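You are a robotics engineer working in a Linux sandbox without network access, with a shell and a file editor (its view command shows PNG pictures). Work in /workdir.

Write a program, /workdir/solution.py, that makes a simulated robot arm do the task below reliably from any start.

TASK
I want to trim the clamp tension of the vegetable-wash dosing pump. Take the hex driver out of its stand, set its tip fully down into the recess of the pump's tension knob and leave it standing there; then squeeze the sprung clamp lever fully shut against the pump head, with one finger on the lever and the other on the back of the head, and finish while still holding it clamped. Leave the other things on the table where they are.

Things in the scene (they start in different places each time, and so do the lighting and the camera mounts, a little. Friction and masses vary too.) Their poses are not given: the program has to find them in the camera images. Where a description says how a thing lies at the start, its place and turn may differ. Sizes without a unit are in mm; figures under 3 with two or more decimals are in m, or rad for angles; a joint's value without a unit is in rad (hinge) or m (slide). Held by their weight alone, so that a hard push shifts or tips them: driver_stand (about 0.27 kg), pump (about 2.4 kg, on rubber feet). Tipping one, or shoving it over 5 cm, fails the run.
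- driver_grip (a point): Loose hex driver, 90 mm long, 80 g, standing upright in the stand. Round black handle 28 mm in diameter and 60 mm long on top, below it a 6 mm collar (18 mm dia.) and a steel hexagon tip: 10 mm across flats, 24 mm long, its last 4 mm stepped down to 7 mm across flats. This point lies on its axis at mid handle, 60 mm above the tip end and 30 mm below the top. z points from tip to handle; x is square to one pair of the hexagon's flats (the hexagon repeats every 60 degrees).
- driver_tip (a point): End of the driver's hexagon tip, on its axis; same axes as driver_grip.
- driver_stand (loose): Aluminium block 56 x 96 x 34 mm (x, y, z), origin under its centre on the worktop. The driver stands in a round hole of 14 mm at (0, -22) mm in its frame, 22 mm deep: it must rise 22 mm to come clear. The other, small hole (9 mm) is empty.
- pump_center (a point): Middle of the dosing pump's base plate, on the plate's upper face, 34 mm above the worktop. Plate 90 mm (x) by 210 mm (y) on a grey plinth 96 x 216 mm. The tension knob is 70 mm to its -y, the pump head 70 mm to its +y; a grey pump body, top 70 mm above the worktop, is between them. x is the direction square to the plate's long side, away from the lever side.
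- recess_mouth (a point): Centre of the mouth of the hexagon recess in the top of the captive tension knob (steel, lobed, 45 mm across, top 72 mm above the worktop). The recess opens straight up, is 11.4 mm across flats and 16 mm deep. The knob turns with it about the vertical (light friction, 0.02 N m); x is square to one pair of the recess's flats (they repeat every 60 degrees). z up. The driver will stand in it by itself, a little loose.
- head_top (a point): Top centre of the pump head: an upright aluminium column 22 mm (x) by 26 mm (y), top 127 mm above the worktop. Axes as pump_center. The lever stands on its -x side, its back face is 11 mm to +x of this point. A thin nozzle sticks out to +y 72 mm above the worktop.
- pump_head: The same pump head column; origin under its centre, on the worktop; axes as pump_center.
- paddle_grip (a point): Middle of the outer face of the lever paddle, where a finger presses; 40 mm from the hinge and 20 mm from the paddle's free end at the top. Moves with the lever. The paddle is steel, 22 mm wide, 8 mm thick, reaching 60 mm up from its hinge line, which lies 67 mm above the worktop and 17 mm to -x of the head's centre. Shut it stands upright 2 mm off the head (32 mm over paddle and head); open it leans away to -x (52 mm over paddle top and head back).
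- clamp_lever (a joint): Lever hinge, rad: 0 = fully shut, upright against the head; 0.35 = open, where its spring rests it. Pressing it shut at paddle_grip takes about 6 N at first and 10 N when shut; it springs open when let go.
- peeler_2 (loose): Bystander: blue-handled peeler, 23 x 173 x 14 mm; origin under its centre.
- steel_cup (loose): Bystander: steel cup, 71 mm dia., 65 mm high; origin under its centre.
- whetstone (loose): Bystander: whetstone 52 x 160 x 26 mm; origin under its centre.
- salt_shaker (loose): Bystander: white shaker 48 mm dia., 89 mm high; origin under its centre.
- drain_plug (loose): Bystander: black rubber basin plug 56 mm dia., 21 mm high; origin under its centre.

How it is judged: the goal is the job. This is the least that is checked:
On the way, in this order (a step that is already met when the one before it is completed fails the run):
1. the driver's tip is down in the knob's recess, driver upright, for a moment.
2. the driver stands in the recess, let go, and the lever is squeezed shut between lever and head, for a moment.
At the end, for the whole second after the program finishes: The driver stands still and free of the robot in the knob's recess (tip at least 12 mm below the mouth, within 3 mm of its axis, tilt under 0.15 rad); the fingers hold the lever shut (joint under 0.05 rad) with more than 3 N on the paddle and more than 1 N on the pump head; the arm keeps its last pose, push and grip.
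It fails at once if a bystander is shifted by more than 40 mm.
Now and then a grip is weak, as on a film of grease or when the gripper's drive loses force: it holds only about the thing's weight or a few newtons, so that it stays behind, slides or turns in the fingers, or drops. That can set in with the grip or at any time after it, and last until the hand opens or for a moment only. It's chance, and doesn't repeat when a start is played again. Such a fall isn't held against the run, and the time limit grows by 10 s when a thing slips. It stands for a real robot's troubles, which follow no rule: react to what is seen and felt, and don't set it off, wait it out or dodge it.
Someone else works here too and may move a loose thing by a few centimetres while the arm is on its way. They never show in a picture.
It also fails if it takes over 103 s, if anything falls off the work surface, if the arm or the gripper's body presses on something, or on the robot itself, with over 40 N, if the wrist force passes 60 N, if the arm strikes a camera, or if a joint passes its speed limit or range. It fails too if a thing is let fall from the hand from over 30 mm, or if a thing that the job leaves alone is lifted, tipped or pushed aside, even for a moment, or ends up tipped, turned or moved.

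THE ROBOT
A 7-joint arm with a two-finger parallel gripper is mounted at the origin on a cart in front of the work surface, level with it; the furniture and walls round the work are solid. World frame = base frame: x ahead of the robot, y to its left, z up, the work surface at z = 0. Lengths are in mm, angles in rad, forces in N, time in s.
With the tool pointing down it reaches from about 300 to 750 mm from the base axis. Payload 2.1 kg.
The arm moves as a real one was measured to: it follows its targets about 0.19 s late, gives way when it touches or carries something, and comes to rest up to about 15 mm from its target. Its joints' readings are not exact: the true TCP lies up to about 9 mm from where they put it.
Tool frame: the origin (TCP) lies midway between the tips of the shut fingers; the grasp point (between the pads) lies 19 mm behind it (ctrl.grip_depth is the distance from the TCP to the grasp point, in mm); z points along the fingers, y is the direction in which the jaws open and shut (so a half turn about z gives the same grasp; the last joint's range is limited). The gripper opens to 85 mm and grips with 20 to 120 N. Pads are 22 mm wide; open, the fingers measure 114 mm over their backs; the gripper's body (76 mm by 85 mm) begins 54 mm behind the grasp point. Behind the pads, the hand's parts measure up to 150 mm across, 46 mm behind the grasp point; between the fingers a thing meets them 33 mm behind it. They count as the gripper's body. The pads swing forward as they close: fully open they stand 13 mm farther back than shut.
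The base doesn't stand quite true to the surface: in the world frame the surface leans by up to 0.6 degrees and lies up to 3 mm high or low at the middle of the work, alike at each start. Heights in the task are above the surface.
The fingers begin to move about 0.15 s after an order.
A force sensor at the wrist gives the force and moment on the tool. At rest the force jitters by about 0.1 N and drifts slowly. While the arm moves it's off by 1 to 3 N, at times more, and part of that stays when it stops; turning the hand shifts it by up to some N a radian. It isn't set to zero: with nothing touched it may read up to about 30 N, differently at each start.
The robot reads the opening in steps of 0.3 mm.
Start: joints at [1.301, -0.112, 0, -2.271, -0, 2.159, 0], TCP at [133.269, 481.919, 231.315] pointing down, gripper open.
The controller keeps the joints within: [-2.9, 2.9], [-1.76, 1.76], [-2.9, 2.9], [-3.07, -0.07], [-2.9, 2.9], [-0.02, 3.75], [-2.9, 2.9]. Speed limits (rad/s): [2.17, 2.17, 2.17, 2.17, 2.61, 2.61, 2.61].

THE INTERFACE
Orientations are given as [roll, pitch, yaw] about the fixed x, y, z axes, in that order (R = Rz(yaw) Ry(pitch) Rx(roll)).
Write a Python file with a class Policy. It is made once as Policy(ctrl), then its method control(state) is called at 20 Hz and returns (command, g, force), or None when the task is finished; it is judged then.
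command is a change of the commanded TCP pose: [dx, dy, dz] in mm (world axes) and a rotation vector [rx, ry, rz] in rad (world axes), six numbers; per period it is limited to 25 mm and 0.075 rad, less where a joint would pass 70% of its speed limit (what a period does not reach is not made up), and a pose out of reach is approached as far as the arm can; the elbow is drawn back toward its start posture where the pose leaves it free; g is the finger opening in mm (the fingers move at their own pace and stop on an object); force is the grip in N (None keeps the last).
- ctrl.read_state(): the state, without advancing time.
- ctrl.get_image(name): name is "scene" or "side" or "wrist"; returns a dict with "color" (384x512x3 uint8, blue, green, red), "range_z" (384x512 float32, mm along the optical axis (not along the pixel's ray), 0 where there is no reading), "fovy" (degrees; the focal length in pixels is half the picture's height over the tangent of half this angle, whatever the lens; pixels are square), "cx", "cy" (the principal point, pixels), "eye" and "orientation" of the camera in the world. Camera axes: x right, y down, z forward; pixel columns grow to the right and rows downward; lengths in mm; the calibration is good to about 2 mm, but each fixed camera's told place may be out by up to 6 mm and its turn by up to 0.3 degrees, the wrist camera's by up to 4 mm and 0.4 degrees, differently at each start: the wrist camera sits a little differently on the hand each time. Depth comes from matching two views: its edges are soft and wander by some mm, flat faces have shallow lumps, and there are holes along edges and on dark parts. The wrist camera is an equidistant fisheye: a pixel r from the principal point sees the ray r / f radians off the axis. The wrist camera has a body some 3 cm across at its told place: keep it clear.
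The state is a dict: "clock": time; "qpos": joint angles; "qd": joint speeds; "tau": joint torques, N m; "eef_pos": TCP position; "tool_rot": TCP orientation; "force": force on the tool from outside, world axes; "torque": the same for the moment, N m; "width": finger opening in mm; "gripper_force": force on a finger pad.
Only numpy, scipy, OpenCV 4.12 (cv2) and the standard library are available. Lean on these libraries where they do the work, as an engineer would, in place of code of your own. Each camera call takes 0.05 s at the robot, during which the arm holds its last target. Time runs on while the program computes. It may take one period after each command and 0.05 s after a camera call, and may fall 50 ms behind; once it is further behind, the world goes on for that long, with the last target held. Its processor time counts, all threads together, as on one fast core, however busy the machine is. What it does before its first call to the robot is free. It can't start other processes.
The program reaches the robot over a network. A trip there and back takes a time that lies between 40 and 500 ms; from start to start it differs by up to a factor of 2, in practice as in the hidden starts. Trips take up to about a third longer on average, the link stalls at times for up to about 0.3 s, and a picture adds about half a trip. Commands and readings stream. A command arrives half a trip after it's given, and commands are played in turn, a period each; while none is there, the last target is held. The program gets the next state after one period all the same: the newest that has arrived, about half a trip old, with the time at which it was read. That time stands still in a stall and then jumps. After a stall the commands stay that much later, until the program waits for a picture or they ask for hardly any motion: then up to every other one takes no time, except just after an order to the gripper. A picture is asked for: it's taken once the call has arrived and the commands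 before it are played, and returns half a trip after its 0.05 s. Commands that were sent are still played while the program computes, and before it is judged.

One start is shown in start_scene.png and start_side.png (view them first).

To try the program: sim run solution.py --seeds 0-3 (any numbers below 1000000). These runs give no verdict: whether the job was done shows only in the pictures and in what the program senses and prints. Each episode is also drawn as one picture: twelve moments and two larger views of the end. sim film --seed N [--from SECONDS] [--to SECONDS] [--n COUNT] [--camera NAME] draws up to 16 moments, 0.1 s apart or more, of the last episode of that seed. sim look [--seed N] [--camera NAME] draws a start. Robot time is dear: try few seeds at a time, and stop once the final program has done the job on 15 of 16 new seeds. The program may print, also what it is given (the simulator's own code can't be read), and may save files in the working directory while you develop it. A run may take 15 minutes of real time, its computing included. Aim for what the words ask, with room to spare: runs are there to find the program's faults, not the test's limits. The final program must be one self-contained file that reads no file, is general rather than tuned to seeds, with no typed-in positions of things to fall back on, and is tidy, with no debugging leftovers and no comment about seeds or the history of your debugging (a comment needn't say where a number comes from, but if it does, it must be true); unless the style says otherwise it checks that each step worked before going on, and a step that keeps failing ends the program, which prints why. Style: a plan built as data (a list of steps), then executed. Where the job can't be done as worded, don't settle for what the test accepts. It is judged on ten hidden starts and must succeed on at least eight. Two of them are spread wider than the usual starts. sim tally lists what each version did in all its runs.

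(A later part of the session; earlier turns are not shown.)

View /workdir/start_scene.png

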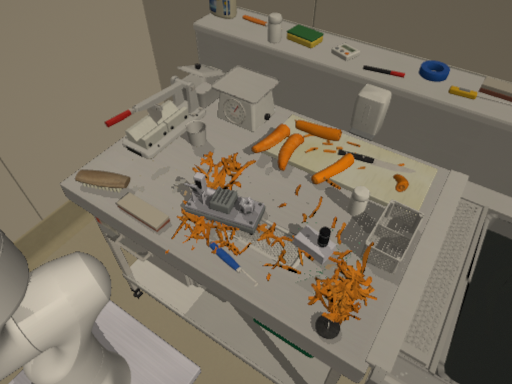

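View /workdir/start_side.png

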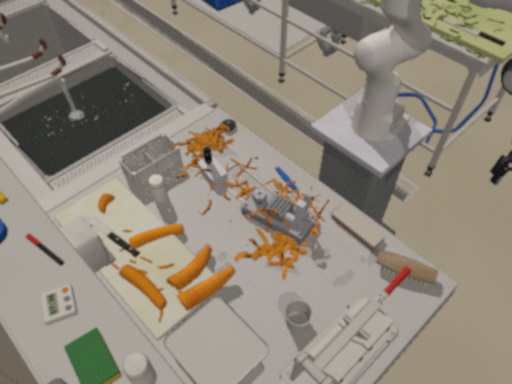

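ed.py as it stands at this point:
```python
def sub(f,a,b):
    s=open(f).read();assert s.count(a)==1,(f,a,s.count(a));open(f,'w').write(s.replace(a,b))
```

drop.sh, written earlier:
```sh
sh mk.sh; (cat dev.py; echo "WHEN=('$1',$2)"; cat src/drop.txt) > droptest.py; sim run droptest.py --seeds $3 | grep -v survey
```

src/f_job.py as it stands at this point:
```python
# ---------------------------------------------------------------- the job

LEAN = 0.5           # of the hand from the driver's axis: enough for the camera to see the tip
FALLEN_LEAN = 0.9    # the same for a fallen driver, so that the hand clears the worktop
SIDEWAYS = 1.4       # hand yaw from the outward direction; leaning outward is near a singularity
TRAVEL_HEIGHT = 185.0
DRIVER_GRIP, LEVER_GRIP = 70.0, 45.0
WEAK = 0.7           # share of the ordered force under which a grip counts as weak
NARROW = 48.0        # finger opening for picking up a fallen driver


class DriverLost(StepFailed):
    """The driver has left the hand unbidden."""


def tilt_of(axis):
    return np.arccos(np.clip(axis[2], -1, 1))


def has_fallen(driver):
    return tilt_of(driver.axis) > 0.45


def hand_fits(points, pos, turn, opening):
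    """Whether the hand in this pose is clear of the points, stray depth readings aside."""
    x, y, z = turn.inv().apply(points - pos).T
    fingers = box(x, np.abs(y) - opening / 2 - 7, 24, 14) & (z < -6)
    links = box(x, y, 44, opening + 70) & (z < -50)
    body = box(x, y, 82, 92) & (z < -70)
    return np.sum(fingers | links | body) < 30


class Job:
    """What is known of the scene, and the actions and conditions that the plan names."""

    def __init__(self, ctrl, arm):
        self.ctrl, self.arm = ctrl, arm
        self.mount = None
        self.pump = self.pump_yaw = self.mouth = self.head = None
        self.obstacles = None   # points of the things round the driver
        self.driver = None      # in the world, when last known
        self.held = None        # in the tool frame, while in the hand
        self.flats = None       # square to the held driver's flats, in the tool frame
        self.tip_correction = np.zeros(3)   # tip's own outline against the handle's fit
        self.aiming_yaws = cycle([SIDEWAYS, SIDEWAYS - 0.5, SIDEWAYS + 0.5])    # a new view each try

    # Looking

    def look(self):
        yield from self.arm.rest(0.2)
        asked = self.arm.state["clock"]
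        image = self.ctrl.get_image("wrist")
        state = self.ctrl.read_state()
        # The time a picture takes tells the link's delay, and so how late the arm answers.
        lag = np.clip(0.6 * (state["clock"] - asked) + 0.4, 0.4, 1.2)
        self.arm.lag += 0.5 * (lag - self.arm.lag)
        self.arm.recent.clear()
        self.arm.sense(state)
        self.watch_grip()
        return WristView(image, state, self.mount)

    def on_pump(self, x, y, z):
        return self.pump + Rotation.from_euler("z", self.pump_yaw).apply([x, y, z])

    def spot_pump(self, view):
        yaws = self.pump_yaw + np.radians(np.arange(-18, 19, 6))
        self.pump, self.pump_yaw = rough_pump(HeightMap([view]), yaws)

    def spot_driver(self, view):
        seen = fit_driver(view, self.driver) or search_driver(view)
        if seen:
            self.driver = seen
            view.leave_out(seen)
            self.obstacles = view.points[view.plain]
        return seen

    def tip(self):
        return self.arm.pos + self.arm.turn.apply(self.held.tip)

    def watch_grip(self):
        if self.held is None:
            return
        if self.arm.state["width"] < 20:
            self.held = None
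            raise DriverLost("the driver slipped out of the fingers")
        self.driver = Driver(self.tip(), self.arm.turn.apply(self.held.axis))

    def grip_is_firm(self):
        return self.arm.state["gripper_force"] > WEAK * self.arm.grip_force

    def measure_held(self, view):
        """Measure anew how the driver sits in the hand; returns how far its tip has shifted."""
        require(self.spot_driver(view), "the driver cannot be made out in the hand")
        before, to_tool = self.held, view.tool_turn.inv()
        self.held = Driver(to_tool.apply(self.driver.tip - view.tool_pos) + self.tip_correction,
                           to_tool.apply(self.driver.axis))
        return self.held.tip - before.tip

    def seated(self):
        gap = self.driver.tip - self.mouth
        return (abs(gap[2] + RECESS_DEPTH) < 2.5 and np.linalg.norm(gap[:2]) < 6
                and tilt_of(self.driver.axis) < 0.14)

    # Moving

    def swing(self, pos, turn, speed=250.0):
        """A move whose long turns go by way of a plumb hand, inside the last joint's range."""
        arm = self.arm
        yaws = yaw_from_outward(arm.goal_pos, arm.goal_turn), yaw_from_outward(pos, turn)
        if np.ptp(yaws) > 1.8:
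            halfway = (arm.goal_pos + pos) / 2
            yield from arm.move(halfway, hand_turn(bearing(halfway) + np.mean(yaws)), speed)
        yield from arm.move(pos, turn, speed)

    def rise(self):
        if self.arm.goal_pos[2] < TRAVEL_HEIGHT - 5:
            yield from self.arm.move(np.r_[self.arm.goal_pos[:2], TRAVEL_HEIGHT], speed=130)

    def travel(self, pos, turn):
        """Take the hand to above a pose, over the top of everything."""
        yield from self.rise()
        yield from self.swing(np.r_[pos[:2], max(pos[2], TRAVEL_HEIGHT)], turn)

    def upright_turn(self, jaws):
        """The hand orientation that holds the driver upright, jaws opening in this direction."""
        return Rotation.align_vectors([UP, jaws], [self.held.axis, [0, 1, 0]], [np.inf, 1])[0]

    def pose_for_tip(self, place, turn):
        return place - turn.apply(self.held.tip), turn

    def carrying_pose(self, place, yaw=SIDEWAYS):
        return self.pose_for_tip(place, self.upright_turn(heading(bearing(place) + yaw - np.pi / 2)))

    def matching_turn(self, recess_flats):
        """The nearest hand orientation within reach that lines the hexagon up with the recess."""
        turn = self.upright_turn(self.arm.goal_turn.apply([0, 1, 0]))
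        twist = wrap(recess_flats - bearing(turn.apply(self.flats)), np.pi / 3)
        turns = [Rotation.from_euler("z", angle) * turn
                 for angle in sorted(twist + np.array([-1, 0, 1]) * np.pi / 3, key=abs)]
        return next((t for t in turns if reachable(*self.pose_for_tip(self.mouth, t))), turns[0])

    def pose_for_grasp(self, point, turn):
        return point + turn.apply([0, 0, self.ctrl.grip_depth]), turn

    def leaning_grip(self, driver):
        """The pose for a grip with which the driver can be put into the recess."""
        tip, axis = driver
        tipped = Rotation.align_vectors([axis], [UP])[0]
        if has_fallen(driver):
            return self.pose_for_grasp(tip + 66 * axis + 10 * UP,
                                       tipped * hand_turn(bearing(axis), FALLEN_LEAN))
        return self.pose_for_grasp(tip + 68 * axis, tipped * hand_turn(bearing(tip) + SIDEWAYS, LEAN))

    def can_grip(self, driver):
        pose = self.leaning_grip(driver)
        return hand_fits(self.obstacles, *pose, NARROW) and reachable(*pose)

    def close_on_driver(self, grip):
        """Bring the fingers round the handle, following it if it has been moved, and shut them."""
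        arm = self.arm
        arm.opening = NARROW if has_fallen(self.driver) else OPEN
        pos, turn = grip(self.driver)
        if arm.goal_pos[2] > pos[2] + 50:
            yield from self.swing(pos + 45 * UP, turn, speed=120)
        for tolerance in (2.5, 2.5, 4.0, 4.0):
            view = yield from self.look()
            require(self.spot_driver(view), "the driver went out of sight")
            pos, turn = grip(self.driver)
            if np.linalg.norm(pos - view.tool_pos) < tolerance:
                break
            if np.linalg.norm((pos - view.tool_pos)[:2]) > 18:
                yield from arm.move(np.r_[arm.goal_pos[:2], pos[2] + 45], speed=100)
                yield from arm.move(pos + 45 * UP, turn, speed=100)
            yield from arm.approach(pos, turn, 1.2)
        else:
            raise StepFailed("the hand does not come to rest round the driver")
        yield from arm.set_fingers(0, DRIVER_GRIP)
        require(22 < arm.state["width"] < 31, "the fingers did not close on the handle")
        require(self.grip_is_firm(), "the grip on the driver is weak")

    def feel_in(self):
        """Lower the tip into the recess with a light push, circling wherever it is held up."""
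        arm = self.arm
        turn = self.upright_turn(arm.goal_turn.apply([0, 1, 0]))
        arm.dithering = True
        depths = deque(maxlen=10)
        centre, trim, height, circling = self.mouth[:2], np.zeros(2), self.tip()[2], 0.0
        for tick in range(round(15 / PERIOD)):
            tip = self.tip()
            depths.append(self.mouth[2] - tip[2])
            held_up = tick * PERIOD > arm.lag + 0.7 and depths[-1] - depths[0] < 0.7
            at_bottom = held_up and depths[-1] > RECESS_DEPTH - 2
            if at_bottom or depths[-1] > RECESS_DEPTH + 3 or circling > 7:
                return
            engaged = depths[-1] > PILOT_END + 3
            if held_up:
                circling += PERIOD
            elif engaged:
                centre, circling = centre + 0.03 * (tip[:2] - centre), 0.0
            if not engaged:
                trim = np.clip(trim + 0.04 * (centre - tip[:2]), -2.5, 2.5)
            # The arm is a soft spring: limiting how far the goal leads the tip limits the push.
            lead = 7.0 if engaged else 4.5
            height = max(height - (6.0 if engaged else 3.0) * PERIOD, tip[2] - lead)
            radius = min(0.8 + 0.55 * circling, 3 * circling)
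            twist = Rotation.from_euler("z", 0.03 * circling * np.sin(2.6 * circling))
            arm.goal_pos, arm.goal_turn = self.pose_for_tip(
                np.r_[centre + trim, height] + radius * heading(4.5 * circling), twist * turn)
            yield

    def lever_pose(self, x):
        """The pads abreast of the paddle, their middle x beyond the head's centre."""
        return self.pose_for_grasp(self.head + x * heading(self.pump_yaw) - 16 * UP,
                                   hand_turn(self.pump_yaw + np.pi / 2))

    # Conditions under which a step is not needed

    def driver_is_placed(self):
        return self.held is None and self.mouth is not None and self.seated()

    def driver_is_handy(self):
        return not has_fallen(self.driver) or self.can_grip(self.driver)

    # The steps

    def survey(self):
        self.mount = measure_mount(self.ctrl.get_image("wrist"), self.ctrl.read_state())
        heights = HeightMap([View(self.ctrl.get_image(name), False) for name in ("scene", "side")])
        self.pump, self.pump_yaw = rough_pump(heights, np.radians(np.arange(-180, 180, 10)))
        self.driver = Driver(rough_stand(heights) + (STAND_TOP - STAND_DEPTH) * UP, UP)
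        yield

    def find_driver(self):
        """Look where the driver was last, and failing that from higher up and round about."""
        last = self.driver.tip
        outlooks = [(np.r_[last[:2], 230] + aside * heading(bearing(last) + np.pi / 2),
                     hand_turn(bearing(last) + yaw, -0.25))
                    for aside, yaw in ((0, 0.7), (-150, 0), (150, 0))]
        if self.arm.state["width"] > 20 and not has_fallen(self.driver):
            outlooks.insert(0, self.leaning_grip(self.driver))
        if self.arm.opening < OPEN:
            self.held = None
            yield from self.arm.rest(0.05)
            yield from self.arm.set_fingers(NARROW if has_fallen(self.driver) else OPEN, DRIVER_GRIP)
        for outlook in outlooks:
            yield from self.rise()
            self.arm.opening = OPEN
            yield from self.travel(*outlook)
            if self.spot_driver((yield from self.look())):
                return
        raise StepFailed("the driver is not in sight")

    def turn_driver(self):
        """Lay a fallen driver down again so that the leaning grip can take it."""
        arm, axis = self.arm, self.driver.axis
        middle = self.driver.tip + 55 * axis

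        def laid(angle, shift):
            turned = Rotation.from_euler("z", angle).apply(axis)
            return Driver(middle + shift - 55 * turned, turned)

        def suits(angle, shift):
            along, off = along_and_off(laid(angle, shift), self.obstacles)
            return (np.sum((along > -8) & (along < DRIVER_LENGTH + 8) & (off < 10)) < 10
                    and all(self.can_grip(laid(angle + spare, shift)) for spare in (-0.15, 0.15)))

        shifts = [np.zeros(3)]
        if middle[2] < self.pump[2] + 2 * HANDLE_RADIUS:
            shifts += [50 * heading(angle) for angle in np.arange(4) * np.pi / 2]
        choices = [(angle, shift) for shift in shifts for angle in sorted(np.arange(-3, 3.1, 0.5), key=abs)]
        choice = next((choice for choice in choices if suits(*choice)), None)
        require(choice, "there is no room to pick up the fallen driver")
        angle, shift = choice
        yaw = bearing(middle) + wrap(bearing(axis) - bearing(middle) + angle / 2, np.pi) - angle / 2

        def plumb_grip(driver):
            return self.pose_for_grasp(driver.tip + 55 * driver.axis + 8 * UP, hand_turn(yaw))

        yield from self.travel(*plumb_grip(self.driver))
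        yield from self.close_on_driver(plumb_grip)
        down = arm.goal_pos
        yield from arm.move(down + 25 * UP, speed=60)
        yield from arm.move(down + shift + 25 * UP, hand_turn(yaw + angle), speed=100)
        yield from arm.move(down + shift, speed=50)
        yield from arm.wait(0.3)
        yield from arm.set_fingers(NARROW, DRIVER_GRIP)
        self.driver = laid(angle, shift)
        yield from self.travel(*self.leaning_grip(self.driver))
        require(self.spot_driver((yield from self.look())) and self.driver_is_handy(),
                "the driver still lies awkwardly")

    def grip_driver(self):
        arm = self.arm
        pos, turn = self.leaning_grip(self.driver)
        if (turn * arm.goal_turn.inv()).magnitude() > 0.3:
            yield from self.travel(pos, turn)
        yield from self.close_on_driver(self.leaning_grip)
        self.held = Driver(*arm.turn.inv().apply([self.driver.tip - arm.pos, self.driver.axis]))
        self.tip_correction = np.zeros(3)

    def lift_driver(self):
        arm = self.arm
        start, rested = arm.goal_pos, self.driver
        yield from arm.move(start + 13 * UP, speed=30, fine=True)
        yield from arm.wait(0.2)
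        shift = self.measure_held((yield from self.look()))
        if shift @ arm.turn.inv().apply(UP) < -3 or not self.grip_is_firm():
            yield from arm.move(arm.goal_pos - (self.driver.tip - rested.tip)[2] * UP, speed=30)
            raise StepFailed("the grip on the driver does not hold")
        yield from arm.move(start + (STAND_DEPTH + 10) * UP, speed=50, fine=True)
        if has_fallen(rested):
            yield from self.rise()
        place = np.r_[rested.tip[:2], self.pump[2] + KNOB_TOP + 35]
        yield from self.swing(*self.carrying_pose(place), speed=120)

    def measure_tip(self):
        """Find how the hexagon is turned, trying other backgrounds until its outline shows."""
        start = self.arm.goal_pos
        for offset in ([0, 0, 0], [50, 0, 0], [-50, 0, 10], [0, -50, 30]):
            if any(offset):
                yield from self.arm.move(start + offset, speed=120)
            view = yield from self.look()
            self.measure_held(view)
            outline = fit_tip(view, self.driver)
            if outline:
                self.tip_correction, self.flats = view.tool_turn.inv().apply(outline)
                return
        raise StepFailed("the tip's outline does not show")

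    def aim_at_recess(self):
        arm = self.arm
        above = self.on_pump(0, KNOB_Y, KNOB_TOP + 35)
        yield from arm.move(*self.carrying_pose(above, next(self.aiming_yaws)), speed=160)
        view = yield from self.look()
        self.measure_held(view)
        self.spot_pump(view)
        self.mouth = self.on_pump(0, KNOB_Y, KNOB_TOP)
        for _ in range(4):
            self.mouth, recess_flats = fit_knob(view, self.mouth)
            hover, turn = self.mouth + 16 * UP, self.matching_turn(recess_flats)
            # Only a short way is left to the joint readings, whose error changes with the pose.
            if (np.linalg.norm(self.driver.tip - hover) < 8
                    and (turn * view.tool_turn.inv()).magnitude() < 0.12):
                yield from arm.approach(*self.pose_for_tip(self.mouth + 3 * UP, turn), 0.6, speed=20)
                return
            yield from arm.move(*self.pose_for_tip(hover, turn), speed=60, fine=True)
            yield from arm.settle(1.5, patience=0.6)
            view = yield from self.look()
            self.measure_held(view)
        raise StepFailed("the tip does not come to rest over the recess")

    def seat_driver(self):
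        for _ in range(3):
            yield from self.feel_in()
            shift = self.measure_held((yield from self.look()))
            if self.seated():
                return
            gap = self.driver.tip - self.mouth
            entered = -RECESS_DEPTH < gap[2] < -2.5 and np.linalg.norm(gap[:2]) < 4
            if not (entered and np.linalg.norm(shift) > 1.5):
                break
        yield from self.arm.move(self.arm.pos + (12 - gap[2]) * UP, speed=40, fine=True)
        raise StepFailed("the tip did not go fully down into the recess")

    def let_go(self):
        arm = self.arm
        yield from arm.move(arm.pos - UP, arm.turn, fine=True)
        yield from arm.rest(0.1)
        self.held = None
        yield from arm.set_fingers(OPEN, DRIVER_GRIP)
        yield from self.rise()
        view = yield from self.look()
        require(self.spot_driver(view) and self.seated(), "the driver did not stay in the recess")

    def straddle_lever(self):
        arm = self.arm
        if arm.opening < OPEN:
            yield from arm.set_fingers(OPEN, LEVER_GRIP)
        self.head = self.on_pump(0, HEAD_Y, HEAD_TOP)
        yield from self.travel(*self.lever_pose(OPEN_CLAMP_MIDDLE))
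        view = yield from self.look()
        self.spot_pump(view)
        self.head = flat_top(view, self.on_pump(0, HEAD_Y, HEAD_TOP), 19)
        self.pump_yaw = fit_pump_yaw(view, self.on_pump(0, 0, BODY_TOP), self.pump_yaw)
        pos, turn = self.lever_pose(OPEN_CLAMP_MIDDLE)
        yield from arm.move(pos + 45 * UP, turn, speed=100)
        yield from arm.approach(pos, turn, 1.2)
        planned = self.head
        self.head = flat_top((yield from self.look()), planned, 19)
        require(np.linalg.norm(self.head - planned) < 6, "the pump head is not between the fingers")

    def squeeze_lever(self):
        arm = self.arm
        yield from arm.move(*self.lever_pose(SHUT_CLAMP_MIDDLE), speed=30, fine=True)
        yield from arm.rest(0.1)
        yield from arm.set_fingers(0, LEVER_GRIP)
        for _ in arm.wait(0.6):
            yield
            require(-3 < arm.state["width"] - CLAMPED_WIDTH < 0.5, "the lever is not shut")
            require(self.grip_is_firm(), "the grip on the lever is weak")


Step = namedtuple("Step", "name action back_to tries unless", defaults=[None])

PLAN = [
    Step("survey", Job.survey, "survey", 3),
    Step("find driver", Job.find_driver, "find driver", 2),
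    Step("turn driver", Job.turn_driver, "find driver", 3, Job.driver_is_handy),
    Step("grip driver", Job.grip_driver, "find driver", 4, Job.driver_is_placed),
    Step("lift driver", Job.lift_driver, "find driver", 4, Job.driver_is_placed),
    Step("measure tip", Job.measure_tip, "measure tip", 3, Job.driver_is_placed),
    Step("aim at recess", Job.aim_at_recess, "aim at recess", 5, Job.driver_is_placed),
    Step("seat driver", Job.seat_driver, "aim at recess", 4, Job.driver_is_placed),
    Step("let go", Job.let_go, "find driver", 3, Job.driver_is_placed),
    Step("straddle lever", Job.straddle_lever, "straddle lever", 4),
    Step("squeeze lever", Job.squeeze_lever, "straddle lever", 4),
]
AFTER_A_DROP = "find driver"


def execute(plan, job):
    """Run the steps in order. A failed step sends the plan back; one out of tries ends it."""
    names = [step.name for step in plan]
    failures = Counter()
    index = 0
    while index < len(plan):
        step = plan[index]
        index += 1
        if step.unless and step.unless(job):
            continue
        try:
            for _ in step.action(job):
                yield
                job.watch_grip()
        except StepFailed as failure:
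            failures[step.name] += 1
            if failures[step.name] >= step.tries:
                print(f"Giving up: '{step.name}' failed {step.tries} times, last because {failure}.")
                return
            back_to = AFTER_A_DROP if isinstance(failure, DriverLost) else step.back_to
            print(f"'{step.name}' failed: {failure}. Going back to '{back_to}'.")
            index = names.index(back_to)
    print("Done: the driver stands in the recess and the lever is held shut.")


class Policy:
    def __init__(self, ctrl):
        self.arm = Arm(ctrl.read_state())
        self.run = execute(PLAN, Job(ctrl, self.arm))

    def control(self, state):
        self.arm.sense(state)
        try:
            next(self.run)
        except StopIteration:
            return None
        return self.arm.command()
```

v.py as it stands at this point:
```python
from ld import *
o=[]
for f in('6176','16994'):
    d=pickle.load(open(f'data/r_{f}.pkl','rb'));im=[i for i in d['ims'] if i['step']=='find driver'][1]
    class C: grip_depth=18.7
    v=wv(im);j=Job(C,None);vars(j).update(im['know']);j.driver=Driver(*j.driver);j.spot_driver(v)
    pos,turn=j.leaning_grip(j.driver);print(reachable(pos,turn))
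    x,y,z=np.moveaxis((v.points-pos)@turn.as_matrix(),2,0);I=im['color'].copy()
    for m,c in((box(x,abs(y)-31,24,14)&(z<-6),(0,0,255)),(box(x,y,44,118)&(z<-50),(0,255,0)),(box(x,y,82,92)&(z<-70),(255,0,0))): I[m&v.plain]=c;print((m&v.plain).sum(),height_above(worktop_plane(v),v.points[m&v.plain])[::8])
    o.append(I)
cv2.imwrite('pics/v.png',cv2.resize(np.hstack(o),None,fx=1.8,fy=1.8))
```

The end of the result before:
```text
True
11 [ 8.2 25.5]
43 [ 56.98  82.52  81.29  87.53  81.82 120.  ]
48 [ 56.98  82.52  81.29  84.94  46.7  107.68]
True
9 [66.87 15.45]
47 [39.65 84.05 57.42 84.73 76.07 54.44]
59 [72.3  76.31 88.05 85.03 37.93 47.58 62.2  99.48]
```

```bash
cd /workdir; python3 - <<'E'
from ed import sub
f='src/f_job.py'
sub(f,'''            self.obstacles = view.points[view.plain]
''','''            bulky = ndimage.binary_erosion(view.plain | ~view.valid, np.ones((7, 7)))
            self.obstacles = view.points[view.plain & bulky]
''')
sub(f,'& (z < -6)','& (z < -9)')
sub(f,'''        choices = [(angle, shift) for shift in shifts for angle in sorted(np.arange(-3, 3.1, 0.5), key=abs)]
        choice = next((choice for choice in choices if suits(*choice)), None)
''','''        yaws = sorted(np.arange(-2.5, 2.6, 0.5), key=lambda yaw: abs(yaw - SIDEWAYS))
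        angles = wrap(bearing(middle) + np.array(yaws) - bearing(axis))
        choice = next(((a, s) for s in shifts for a in angles if suits(a, s)), None)
''')
sub(f,'''        yield from self.travel(*self.leaning_grip(self.driver))
        require(self.spot''','''        yield from self.rise()
        require(self.spot''')
sub('src/e_arm.py','/ 0.75)','/ 0.85)')
E
cat >> v.py <<'E'
    
E
sed -i 's/print(reachable(pos,turn))/print(reachable(pos,turn),j.can_grip(j.driver))/' v.py; python3 -W ignore v.py | grep True
sh drop.sh "aim at recess" 14 10;  sh drop.sh "aim at recess" 50 6;  sh drop.sh "aim at recess" 75 11
```

```text
True True
True True
seed 10: stopped at 113.01 s: out of time (113.01 s, 3.47 s of it while the program computed)
  peaks (forces smoothed over 0.04 s; joint_speed as a share of its limit): {'wrist_N': 5.32, 'joint_speed': 0.63}
  printed:
      7.1 find driver: w 84.9 gf 0 [ 556.57 -213.46   19.58] [-0.    0.04  1.  ]
     14.9 grip driver: w 26.2 gf 69 held [-34.12  -0.59  41.5 ] [ 0.48 -0.   -0.88] corr [0. 0. 0.]
     18.2 lift driver: w 26.2 gf 69 held [-34.21  -0.18  41.47] [ 0.48  0.   -0.88] corr [0. 0. 0.]
     19.0 measure tip: w 26.2 gf 69 held [-34.13  -0.08  41.42] [ 0.48 -0.   -0.88] corr [-0.02 -0.08  0.  ]
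     21.3 aim at recess: w 0.0 gf 0 
    'aim at recess' failed: the driver slipped out of the fingers. Going back to 'find driver'.
     25.8 find driver: w 84.9 gf 0 [ 597.87 -224.66   22.54] [ 0.88 -0.48  0.04]
     46.6 turn driver: w 47.9 gf 0 [ 687.85 -232.37   22.38] [-0.96 -0.28  0.01]
     55.5 grip driver: w 26.7 gf 27 
    'grip driver' failed: the grip on the driver is weak. Going back to 'find driver'.
     63.6 find driver: w 84.9 gf 0 [ 689.25 -234.33   23.7 ] [-0.96 -0.29 -0.01]
     75.0 grip driver: w 25.4 gf 69 held [-43.56   2.    30.74] [ 0.78 -0.01 -0.63] corr [0. 0. 0.]
     84.3 lift driver: w 25.4 gf 69 held [-44.67   0.52  30.91] [ 0.78 -0.01 -0.63] corr [0. 0. 0.]
     85.2 measure tip: w 25.4 gf 69 held [-45.77   0.7   30.1 ] [ 0.79 -0.01 -0.61] corr [-0.22 -0.12  0.06]
     94.7 aim at recess: w 25.4 gf 69 held [-45.87   0.55  30.2 ] [ 0.79 -0.01 -0.61] corr [-0.22 -0.12  0.06]
    data/r_13889.pkl
    102.0 seat driver: w 25.4 gf 70 gap [  0.44   0.33 -15.3 ] tilt 0.004
    105.5 let go: w 84.9 gf 0 gap [  0.38  -1.94 -15.  ] tilt 0.026
    112.7 straddle lever: w 84.9 gf 0 yaw -0.236 vs -0.255 F [ 1.97 10.33  5.87]
    112.8 squeeze lever: w 84.9 gf 0 yaw -0.236 vs -0.255 F [ 2.02 10.23  5.92]
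seed 10 drawn, picture: /workdir/pics/film_28_10.png
1 run
seed 6: ran (73.42 s, 3.02 s of it while the program computed)
  peaks (forces smoothed over 0.04 s; joint_speed as a share of its limit): {'wrist_N': 11.94, 'joint_speed': 0.61}
  printed:
      6.5 find driver: w 84.9 gf 0 [ 468.44 -266.48   21.45] [0.   0.04 1.  ]
     13.9 grip driver: w 26.2 gf 69 held [-34.82  -0.75  41.06] [ 0.49  0.   -0.87] corr [0. 0. 0.]
     17.1 lift driver: w 26.2 gf 69 held [-34.34  -0.29  41.36] [ 0.48  0.   -0.88] corr [0. 0. 0.]
     18.0 measure tip: w 26.2 gf 69 held [-34.37  -0.15  41.39] [ 0.48 -0.   -0.88] corr [ 0.16 -0.16 -0.05]
     22.5 aim at recess: w 16.0 gf 0 
    'aim at recess' failed: the driver slipped out of the fingers. Going back to 'find driver'.
     26.8 find driver: w 84.9 gf 0 [ 649.16 -337.65   29.59] [-0.35  0.94 -0.04]
     35.8 grip driver: w 25.4 gf 69 held [-43.65   0.49  29.81] [ 0.78 -0.   -0.62] corr [0. 0. 0.]
     42.0 lift driver: w 25.4 gf 69 held [-44.37  -0.12  30.22] [ 0.78 -0.   -0.62] corr [0. 0. 0.]
     42.8 measure tip: w 25.4 gf 69 held [-44.91  -0.38  30.04] [ 0.79 -0.   -0.62] corr [-0.11  0.67  0.03]
     51.6 aim at recess: w 25.4 gf 69 held [-44.98   0.43  29.99] [ 0.79 -0.   -0.62] corr [-0.11  0.67  0.03]
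     58.4 seat driver: w 25.4 gf 69 gap [ -0.44   0.55 -15.48] tilt 0.006
     61.8 let go: w 84.9 gf 0 gap [  0.21  -1.13 -15.52] tilt 0.032
     69.2 straddle lever: w 84.9 gf 0 yaw -0.070 vs -0.103 F [-3.33  8.34  1.01]
     71.8 squeeze lever: w 30.7 gf 48 yaw -0.070 vs -0.103 F [-5.14  8.2   4.07]
    Done: the driver stands in the recess and the lever is held shut.
    data/r_16994.pkl
seed 6 drawn, picture: /workdir/pics/film_29_6.png
1 run
seed 11: ran (103.42 s, 3.89 s of it while the program computed)
  peaks (forces smoothed over 0.04 s; joint_speed as a share of its limit): {'wrist_N': 11.83, 'joint_speed': 0.64}
  printed:
      7.7 find driver: w 84.9 gf 0 [ 518.69 -236.83   17.75] [0.   0.03 1.  ]
     16.3 grip driver: w 26.5 gf 69 held [-34.35  -0.26  41.15] [ 0.48  0.   -0.88] corr [0. 0. 0.]
     19.9 lift driver: w 26.5 gf 69 held [-34.4   -0.48  41.15] [ 0.48  0.   -0.88] corr [0. 0. 0.]
     20.9 measure tip: w 26.5 gf 69 held [-34.38  -0.5   41.23] [ 0.48  0.   -0.88] corr [ 0.22 -0.08 -0.06]
     28.3 aim at recess: w 14.7 gf 0 
    'aim at recess' failed: the driver slipped out of the fingers. Going back to 'find driver'.
     33.4 find driver: w 84.9 gf 0 [599.1  -77.7   87.53] [0.02 1.   0.  ]
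     51.4 turn driver: w 47.9 gf 0 [ 499.71 -125.02   19.55] [-0.52  0.85 -0.04]
     64.2 grip driver: w 25.7 gf 69 held [-44.8    0.98  30.01] [ 0.78 -0.   -0.62] corr [0. 0. 0.]
     70.7 lift driver: w 25.7 gf 69 held [-45.64  -0.83  30.45] [ 0.79  0.01 -0.62] corr [0. 0. 0.]
     71.8 measure tip: w 25.7 gf 69 held [-45.7   -0.69  30.6 ] [ 0.79  0.   -0.62] corr [-0.31 -0.13  0.09]
     79.7 aim at recess: w 25.7 gf 69 held [-46.04  -0.99  30.72] [ 0.78  0.01 -0.62] corr [-0.31 -0.13  0.09]
     87.2 seat driver: w 25.7 gf 70 gap [  0.49  -0.46 -16.21] tilt 0.001
     91.0 let go: w 84.9 gf 0 gap [ -0.16  -2.15 -15.65] tilt 0.041
     98.8 straddle lever: w 84.9 gf 0 yaw -0.323 vs -0.345 F [-4.97  2.78 -3.24]
    data/r_13427.pkl
    101.6 squeeze lever: w 30.7 gf 49 yaw -0.323 vs -0.345 F [-6.46  2.6   0.33]
    Done: the driver stands in the recess and the lever is held shut.
    data/r_13427.pkl
seed 11 drawn, picture: /workdir/pics/film_30_11.png
1 run
```

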